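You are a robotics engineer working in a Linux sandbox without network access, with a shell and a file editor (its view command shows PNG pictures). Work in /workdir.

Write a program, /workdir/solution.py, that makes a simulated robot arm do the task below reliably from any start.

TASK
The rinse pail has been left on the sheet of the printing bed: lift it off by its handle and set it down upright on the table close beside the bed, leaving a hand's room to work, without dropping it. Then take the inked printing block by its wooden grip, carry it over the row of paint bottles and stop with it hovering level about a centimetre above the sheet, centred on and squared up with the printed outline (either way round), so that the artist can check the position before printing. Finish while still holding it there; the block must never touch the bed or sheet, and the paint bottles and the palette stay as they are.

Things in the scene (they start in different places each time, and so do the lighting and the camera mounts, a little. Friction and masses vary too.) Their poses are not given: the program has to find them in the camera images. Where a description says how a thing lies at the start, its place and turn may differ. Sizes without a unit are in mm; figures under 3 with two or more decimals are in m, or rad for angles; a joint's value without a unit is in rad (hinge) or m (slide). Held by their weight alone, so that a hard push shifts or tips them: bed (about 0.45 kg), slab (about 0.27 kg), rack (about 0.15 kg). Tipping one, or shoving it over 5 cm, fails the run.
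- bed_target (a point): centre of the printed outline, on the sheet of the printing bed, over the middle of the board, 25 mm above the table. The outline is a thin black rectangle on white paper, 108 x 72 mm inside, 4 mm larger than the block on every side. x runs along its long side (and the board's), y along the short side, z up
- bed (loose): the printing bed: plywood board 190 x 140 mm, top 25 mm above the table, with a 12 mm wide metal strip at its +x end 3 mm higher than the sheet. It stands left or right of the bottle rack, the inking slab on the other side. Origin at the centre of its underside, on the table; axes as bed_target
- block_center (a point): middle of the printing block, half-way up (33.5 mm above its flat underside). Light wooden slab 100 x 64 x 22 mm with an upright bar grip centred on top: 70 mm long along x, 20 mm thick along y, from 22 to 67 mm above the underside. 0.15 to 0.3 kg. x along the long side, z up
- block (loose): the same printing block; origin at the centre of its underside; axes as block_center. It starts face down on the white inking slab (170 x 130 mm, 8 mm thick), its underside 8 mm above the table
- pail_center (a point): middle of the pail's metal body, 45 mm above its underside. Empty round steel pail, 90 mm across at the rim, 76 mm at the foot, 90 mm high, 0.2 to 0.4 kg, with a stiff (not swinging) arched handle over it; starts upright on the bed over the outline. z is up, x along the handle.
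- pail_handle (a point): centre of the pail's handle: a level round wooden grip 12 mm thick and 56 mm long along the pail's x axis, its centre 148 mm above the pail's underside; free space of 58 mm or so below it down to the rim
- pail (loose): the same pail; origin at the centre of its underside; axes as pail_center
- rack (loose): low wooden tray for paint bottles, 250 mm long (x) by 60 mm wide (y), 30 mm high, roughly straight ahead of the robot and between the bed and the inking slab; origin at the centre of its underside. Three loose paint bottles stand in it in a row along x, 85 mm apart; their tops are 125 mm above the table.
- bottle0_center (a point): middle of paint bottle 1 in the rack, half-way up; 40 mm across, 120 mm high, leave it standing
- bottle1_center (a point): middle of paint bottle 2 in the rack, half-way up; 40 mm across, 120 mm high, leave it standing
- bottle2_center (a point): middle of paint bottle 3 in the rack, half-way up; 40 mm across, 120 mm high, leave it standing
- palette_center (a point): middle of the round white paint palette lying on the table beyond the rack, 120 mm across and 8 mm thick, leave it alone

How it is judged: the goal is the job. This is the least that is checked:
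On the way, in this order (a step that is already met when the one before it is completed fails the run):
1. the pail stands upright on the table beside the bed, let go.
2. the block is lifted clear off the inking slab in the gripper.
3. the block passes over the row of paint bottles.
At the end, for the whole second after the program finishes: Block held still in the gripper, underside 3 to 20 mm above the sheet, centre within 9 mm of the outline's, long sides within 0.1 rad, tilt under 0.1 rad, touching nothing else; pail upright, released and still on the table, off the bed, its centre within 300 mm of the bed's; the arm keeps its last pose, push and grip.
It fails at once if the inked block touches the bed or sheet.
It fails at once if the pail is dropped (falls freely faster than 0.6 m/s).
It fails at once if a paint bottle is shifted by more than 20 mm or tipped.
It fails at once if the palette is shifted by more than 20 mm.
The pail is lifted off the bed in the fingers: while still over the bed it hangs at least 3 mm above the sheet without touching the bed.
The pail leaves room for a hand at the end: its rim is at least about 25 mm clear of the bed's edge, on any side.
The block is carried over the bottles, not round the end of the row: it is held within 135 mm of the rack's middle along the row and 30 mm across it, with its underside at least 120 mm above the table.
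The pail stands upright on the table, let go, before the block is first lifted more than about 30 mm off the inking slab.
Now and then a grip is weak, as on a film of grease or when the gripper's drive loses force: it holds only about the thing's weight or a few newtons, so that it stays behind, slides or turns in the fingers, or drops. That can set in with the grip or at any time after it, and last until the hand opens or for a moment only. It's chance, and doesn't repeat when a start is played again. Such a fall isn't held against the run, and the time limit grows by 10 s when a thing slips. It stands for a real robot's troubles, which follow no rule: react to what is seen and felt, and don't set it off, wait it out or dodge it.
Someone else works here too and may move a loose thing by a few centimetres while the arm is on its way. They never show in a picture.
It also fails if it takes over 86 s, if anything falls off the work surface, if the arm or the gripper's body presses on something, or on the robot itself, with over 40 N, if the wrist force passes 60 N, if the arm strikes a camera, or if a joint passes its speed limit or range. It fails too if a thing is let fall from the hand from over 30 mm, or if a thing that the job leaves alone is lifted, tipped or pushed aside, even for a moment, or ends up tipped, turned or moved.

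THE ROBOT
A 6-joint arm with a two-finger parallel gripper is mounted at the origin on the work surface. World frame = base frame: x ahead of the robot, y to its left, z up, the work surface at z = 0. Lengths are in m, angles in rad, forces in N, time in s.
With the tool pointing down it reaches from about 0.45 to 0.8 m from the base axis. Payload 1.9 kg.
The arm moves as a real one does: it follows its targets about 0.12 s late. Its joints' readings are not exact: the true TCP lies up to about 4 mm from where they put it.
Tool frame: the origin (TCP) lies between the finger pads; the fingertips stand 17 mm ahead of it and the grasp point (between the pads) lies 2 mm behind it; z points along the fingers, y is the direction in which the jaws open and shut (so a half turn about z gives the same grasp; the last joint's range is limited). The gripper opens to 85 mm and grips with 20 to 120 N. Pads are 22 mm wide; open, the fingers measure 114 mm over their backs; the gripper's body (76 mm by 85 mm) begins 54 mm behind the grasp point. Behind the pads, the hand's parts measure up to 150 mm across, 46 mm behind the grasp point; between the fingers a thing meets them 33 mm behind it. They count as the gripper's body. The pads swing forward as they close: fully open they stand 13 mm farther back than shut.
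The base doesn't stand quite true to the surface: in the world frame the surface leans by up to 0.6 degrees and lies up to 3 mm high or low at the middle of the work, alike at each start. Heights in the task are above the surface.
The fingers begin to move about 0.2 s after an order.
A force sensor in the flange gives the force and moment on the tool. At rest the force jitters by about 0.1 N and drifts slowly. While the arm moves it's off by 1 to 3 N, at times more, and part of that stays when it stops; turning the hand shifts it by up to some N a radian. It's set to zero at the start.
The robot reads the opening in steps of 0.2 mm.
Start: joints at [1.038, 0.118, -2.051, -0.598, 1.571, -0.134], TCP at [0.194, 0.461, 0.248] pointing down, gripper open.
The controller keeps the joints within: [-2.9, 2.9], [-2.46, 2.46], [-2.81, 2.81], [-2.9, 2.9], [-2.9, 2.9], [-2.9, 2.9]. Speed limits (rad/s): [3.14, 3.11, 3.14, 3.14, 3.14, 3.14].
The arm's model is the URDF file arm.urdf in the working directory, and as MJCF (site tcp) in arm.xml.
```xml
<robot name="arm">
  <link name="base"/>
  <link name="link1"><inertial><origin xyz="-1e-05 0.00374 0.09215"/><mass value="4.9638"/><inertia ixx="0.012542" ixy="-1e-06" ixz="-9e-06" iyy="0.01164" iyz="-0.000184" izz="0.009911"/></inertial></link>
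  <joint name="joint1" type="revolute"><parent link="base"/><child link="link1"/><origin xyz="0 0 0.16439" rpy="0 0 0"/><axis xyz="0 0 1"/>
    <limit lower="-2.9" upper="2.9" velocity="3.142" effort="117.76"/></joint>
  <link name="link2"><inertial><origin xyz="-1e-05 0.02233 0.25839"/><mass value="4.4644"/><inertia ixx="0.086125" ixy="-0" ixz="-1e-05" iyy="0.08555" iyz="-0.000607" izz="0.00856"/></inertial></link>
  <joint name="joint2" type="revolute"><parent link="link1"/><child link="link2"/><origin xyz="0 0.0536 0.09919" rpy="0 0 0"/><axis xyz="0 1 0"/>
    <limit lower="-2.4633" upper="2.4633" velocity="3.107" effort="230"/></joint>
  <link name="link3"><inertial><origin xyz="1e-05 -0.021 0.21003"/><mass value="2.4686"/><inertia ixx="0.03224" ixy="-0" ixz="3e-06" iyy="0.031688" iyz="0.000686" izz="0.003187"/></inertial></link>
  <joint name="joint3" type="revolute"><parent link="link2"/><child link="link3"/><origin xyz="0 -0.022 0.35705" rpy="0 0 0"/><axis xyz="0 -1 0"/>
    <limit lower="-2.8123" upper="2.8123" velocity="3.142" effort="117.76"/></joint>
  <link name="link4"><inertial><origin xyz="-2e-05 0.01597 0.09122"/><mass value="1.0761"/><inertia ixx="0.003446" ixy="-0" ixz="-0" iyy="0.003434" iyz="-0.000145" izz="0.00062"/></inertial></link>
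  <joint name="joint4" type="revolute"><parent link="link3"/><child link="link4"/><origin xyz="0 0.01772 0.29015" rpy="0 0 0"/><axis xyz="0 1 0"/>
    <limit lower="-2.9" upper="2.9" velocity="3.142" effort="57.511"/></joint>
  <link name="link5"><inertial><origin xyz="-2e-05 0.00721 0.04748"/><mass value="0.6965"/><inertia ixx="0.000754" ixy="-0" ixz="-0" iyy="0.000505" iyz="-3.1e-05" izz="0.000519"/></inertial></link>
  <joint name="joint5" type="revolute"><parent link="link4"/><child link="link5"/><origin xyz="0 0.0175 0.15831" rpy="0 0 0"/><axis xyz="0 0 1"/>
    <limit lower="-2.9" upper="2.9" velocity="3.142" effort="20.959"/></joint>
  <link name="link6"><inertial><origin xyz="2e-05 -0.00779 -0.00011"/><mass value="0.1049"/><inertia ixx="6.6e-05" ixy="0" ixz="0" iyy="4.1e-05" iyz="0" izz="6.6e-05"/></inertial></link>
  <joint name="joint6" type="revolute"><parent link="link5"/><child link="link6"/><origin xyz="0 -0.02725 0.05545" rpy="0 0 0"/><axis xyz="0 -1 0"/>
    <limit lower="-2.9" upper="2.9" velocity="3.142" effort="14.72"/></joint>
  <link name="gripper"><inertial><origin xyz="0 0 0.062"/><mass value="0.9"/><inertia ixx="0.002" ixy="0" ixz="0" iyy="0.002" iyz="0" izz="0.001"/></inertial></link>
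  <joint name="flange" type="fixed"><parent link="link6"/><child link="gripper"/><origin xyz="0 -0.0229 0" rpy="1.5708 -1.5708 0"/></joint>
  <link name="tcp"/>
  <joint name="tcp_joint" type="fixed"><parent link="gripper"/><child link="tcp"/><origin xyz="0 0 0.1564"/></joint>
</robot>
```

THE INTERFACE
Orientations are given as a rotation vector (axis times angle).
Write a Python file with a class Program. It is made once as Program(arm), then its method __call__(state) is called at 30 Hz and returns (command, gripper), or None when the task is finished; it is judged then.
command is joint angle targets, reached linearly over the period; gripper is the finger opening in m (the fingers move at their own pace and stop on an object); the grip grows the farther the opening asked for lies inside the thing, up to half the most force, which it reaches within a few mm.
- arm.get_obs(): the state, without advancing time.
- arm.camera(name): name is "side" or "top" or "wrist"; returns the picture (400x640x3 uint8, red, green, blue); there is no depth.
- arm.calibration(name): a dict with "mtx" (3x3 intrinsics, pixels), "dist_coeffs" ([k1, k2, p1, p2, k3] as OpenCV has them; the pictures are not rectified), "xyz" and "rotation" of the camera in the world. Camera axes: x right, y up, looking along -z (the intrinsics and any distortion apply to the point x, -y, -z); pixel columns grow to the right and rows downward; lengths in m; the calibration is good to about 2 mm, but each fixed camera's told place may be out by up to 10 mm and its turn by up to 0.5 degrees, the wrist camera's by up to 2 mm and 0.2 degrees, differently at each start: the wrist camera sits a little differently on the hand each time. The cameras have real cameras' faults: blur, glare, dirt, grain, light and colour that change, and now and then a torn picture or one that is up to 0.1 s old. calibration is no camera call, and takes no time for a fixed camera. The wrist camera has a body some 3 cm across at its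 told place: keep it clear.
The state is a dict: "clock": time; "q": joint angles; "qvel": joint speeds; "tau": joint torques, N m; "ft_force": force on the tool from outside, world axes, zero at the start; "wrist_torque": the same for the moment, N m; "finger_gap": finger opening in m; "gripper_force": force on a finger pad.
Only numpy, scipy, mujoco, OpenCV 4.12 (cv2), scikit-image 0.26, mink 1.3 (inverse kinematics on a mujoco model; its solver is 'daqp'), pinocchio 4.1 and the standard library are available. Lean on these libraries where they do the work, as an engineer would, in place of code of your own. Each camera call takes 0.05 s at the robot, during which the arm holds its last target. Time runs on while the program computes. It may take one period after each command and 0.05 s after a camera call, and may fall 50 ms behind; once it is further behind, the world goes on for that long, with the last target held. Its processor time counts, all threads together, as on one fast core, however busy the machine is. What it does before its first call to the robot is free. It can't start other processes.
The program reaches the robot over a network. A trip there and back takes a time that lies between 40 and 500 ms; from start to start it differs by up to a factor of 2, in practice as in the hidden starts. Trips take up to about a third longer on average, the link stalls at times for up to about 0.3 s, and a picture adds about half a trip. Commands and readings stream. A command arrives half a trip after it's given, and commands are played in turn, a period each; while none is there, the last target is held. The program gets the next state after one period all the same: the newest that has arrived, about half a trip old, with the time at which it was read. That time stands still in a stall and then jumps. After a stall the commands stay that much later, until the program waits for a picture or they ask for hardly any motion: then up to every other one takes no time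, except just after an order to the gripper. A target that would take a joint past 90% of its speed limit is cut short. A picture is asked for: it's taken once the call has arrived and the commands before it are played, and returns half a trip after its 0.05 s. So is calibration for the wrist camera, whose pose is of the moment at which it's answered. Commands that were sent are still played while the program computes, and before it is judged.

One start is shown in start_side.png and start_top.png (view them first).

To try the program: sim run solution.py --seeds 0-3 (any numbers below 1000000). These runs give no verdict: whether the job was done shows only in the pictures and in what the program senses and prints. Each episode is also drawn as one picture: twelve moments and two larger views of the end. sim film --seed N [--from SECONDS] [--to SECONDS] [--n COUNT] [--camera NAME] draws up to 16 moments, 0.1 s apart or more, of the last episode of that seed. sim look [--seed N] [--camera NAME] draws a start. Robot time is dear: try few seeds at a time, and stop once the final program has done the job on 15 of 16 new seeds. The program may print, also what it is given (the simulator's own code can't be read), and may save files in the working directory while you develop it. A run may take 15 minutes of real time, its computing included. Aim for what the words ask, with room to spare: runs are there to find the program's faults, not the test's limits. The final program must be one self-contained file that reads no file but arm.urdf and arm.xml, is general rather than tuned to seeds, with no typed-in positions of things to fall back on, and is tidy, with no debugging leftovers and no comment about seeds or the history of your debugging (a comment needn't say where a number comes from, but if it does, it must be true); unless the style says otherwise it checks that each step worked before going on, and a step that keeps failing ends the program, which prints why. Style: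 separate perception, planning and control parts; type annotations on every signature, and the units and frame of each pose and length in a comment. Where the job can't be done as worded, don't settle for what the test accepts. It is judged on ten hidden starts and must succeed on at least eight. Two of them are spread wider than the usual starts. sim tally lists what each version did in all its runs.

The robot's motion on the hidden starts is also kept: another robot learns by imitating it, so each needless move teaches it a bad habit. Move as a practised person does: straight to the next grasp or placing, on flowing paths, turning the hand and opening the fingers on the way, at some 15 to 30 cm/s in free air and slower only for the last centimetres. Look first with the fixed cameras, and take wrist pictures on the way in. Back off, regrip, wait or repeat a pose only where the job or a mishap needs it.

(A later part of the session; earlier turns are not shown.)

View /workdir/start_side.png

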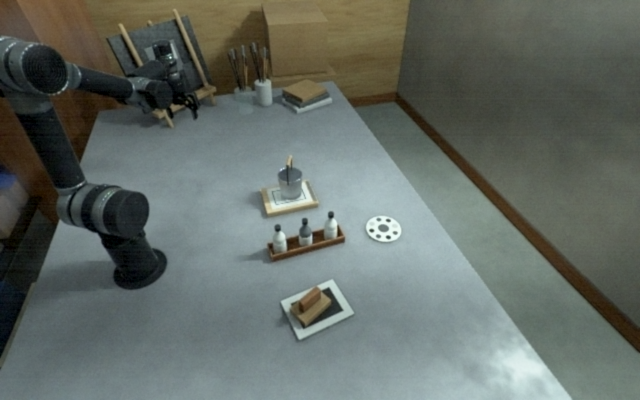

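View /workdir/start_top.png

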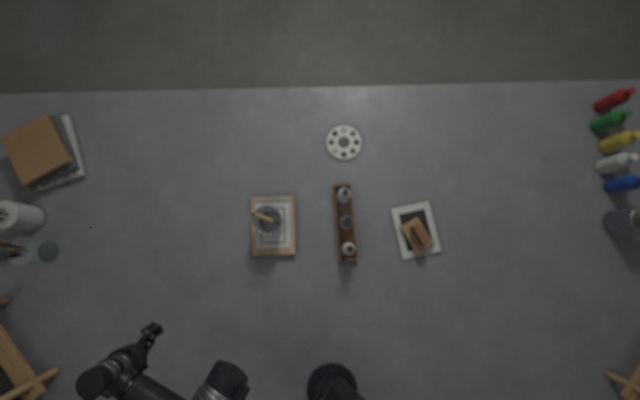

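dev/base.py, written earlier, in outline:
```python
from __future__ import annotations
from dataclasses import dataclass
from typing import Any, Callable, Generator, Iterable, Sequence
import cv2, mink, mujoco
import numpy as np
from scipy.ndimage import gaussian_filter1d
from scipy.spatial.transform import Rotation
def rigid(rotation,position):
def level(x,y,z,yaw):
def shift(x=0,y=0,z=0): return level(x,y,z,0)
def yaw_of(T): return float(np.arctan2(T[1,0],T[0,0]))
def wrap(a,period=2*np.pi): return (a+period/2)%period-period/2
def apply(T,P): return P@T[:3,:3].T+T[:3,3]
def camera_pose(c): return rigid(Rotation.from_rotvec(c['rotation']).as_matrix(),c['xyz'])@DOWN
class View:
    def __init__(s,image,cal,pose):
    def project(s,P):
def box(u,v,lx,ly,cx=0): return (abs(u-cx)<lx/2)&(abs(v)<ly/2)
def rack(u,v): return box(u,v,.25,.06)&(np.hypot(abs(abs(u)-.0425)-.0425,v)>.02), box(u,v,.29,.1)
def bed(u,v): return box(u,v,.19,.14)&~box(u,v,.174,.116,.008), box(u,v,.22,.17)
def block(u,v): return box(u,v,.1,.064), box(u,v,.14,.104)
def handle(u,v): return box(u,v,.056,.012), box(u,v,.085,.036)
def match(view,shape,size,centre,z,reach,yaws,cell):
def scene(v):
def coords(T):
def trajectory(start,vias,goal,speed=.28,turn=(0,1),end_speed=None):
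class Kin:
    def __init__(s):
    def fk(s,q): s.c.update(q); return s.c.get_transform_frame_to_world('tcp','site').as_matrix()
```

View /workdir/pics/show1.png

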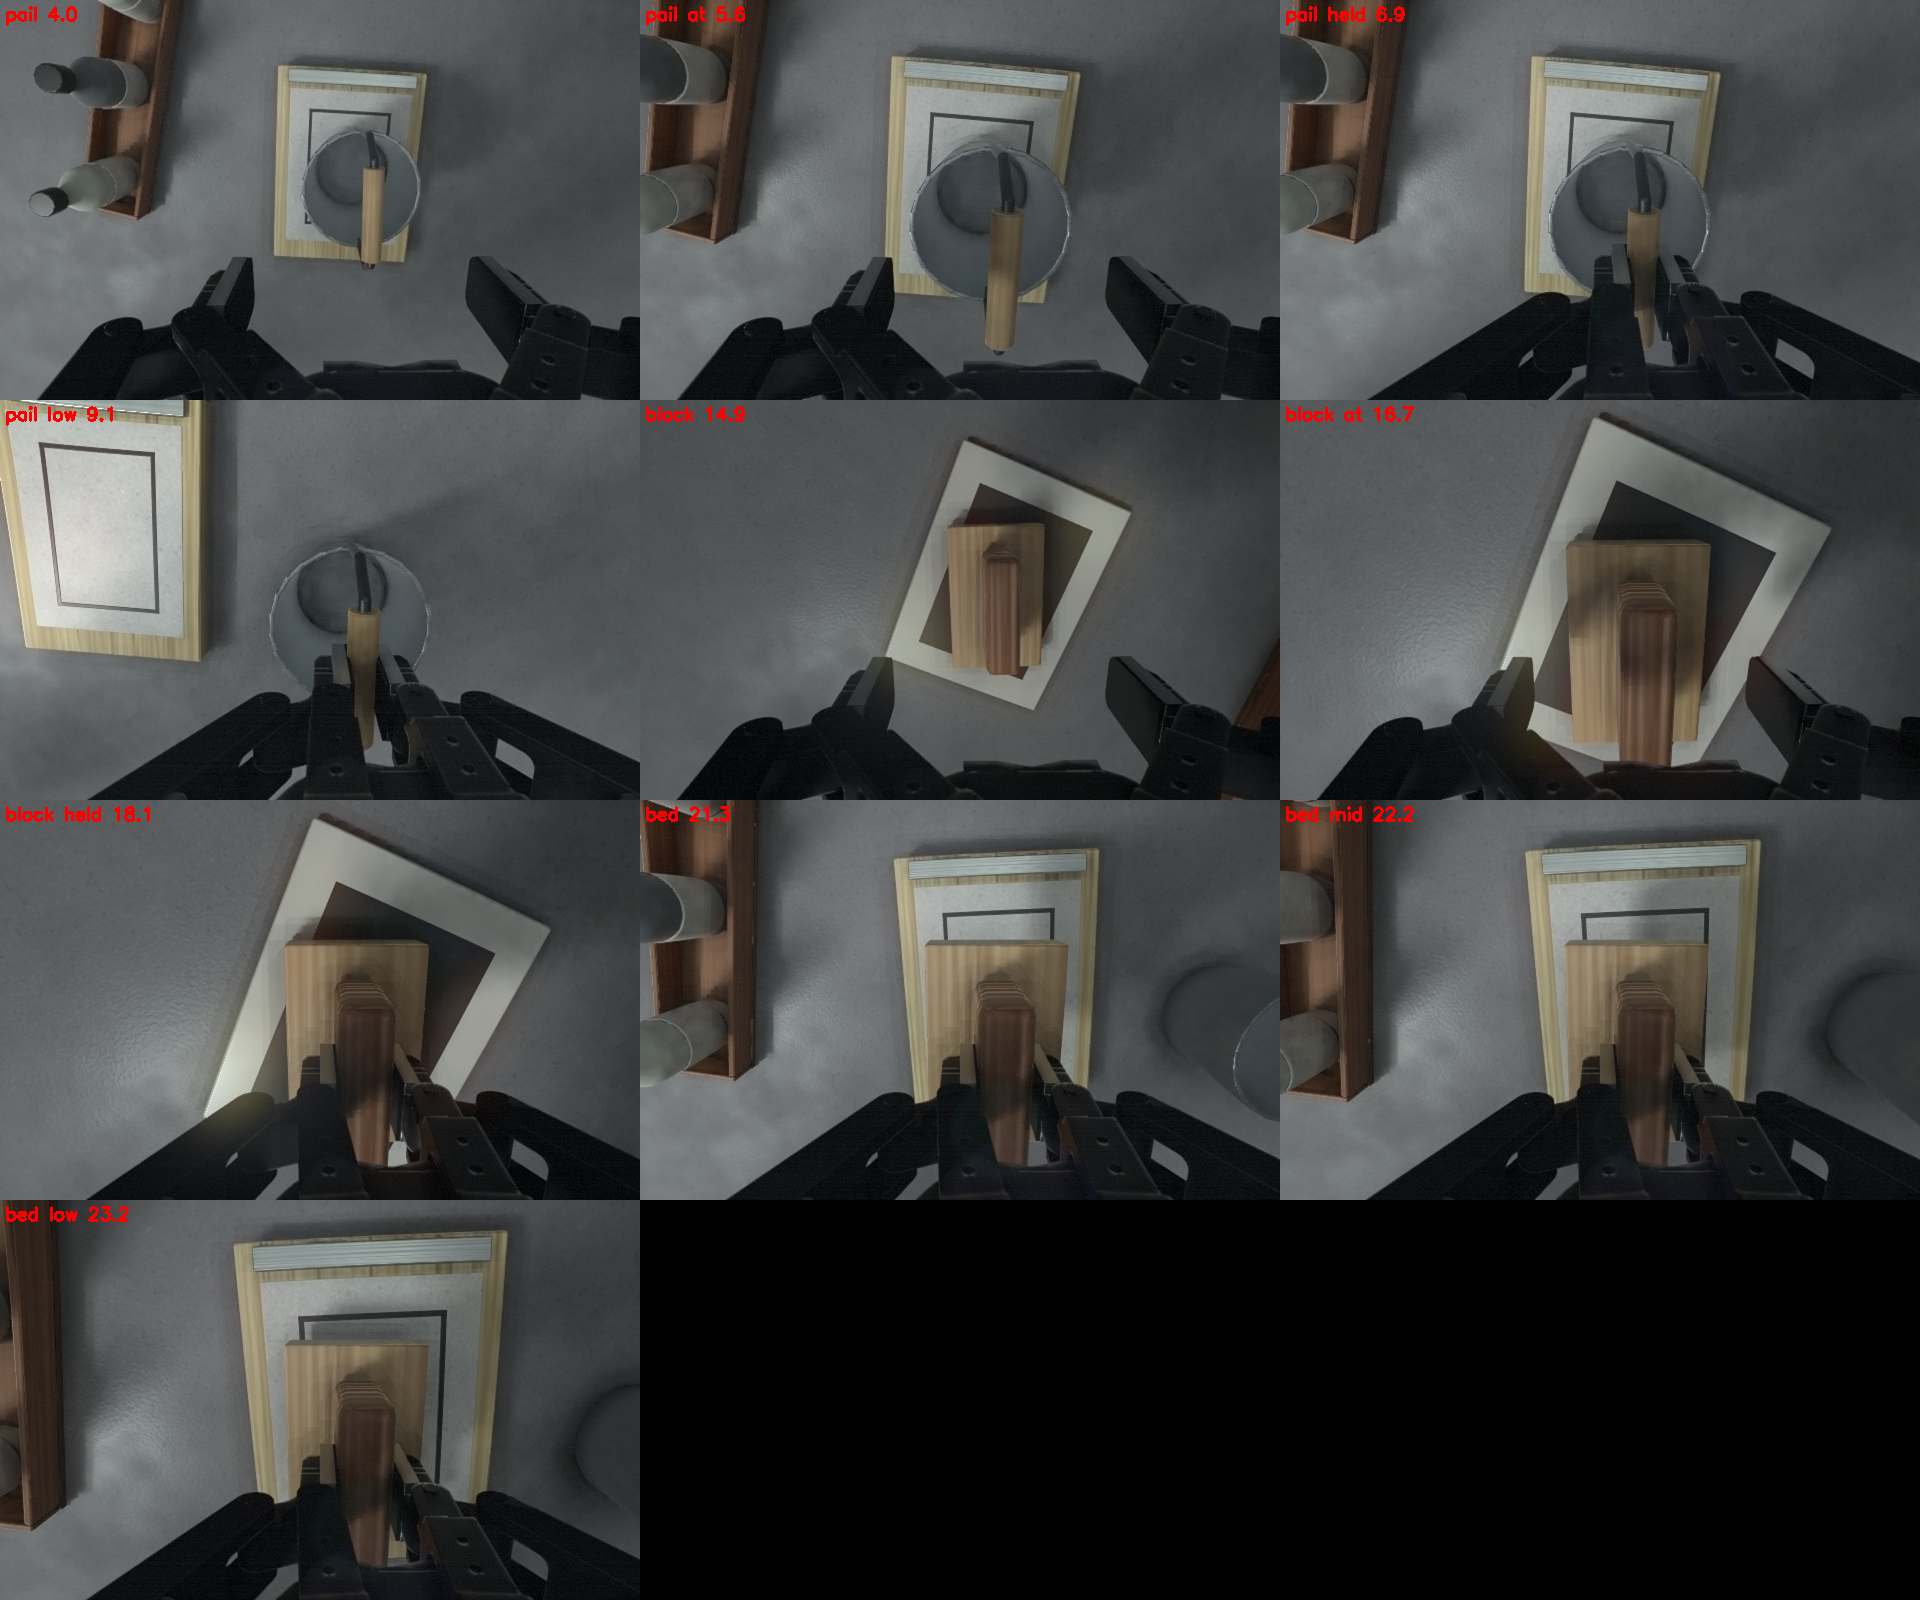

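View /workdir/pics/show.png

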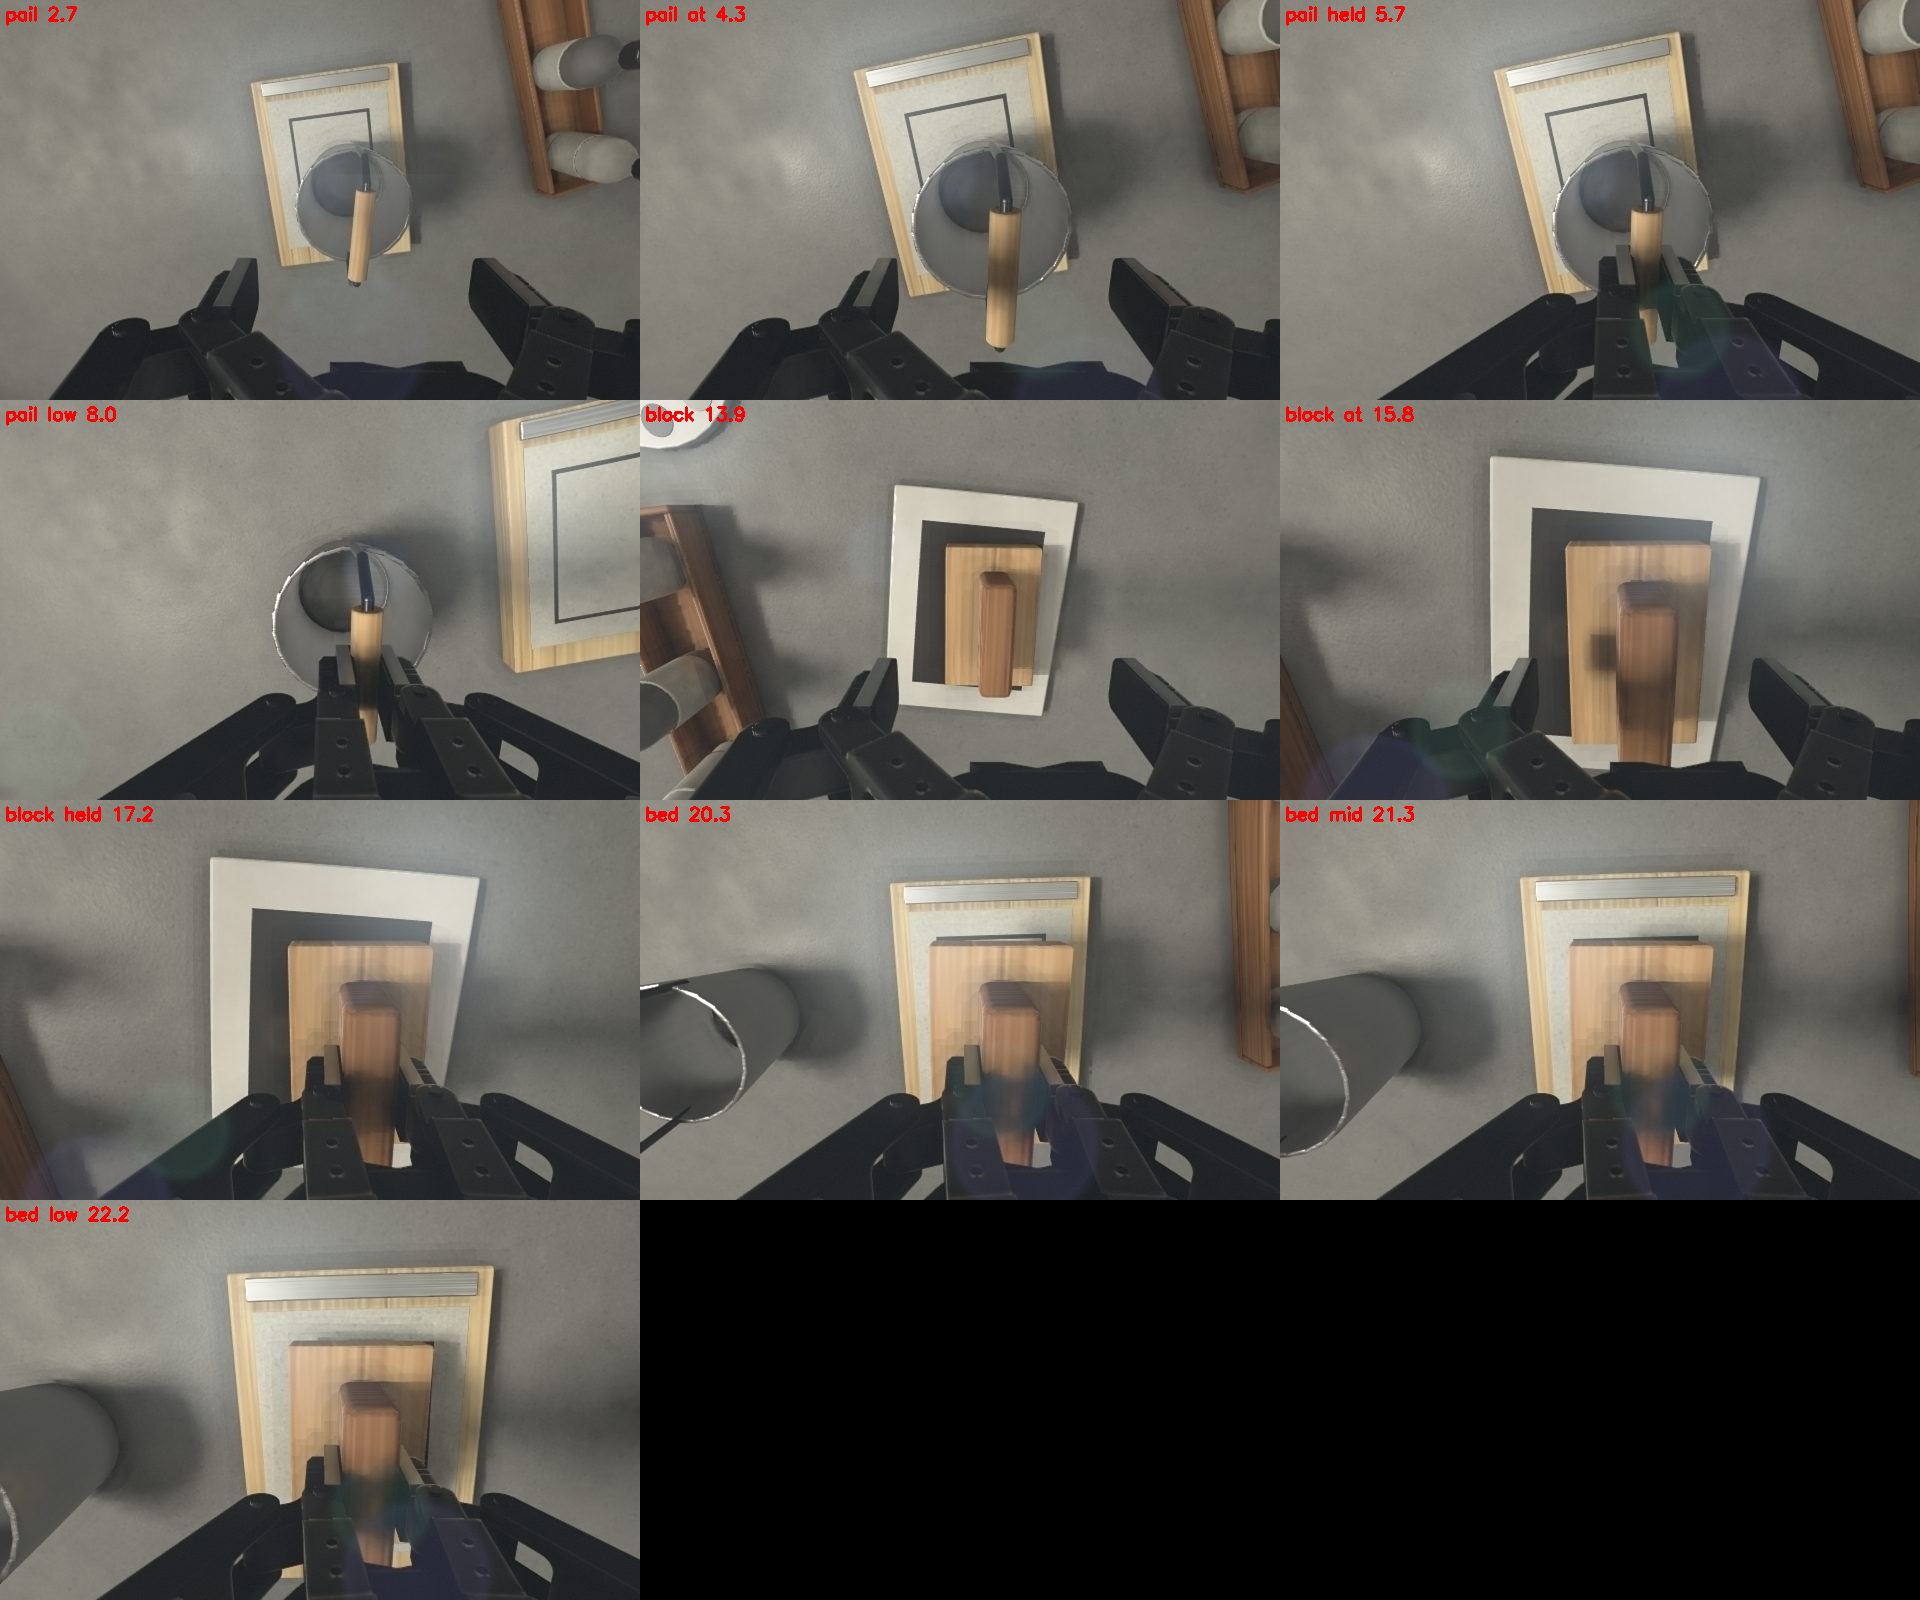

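```bash
cd /workdir; cat > dev/t2.py <<'E'
import sys,pickle; sys.path.insert(0,'dev')
from base import *
T=[]
for f,tag,c in (('p1','pail low',(.52,-.24)),('p2','pail at',(.535,.312)),('p1','bed',(.52,-.24))):
    log,pics=pickle.load(open(f'data/{f}.pkl','rb')); p=[p for p in pics if p[0]==tag][0]
    v=View(p[2],p[3],p[4]); m=match(v,bed,.28,c,.025,(.02,.02),np.arange(-.4,.4,.01),.002); print(m)
    a=np.arange(-.11,.11,.0004); U,V=np.meshgrid(-a,-a,indexing='ij')
    im=cv2.remap(p[2],v.project(apply(level(m[1],m[2],.025,m[3]),np.dstack([U,V,U*0]))),None,cv2.INTER_CUBIC)[...,::-1].copy()
    for k in range(0,550,25): cv2.line(im,(k,270),(k,280),(0,0,255)); cv2.line(im,(270,k),(280,k),(0,0,255))
    T.append(im)
cv2.imwrite('pics/r.png',np.hstack(T))
log,pics=pickle.load(open(f'data/p1.pkl','rb')); log,pics0=pickle.load(open(f'data/p0.pkl','rb'))
cv2.imwrite('pics/r2.png',np.vstack([np.hstack([p[2][...,::-1] for p in P if p[0]=='block' and p[1]!='wrist']) for P in (pics,pics0)]))
E
python dev/t2.py
```

View /workdir/pics/r.png

View /workdir/pics/r2.png

```text
(0.781034529209137, np.float64(0.526), np.float64(-0.244), np.float64(0.2700000000000006))
(0.48579925298690796, np.float64(0.535), np.float64(0.308), np.float64(-0.21999999999999986))
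(0.2177114635705948, np.float64(0.54), np.float64(-0.236), np.float64(0.2800000000000006))
```

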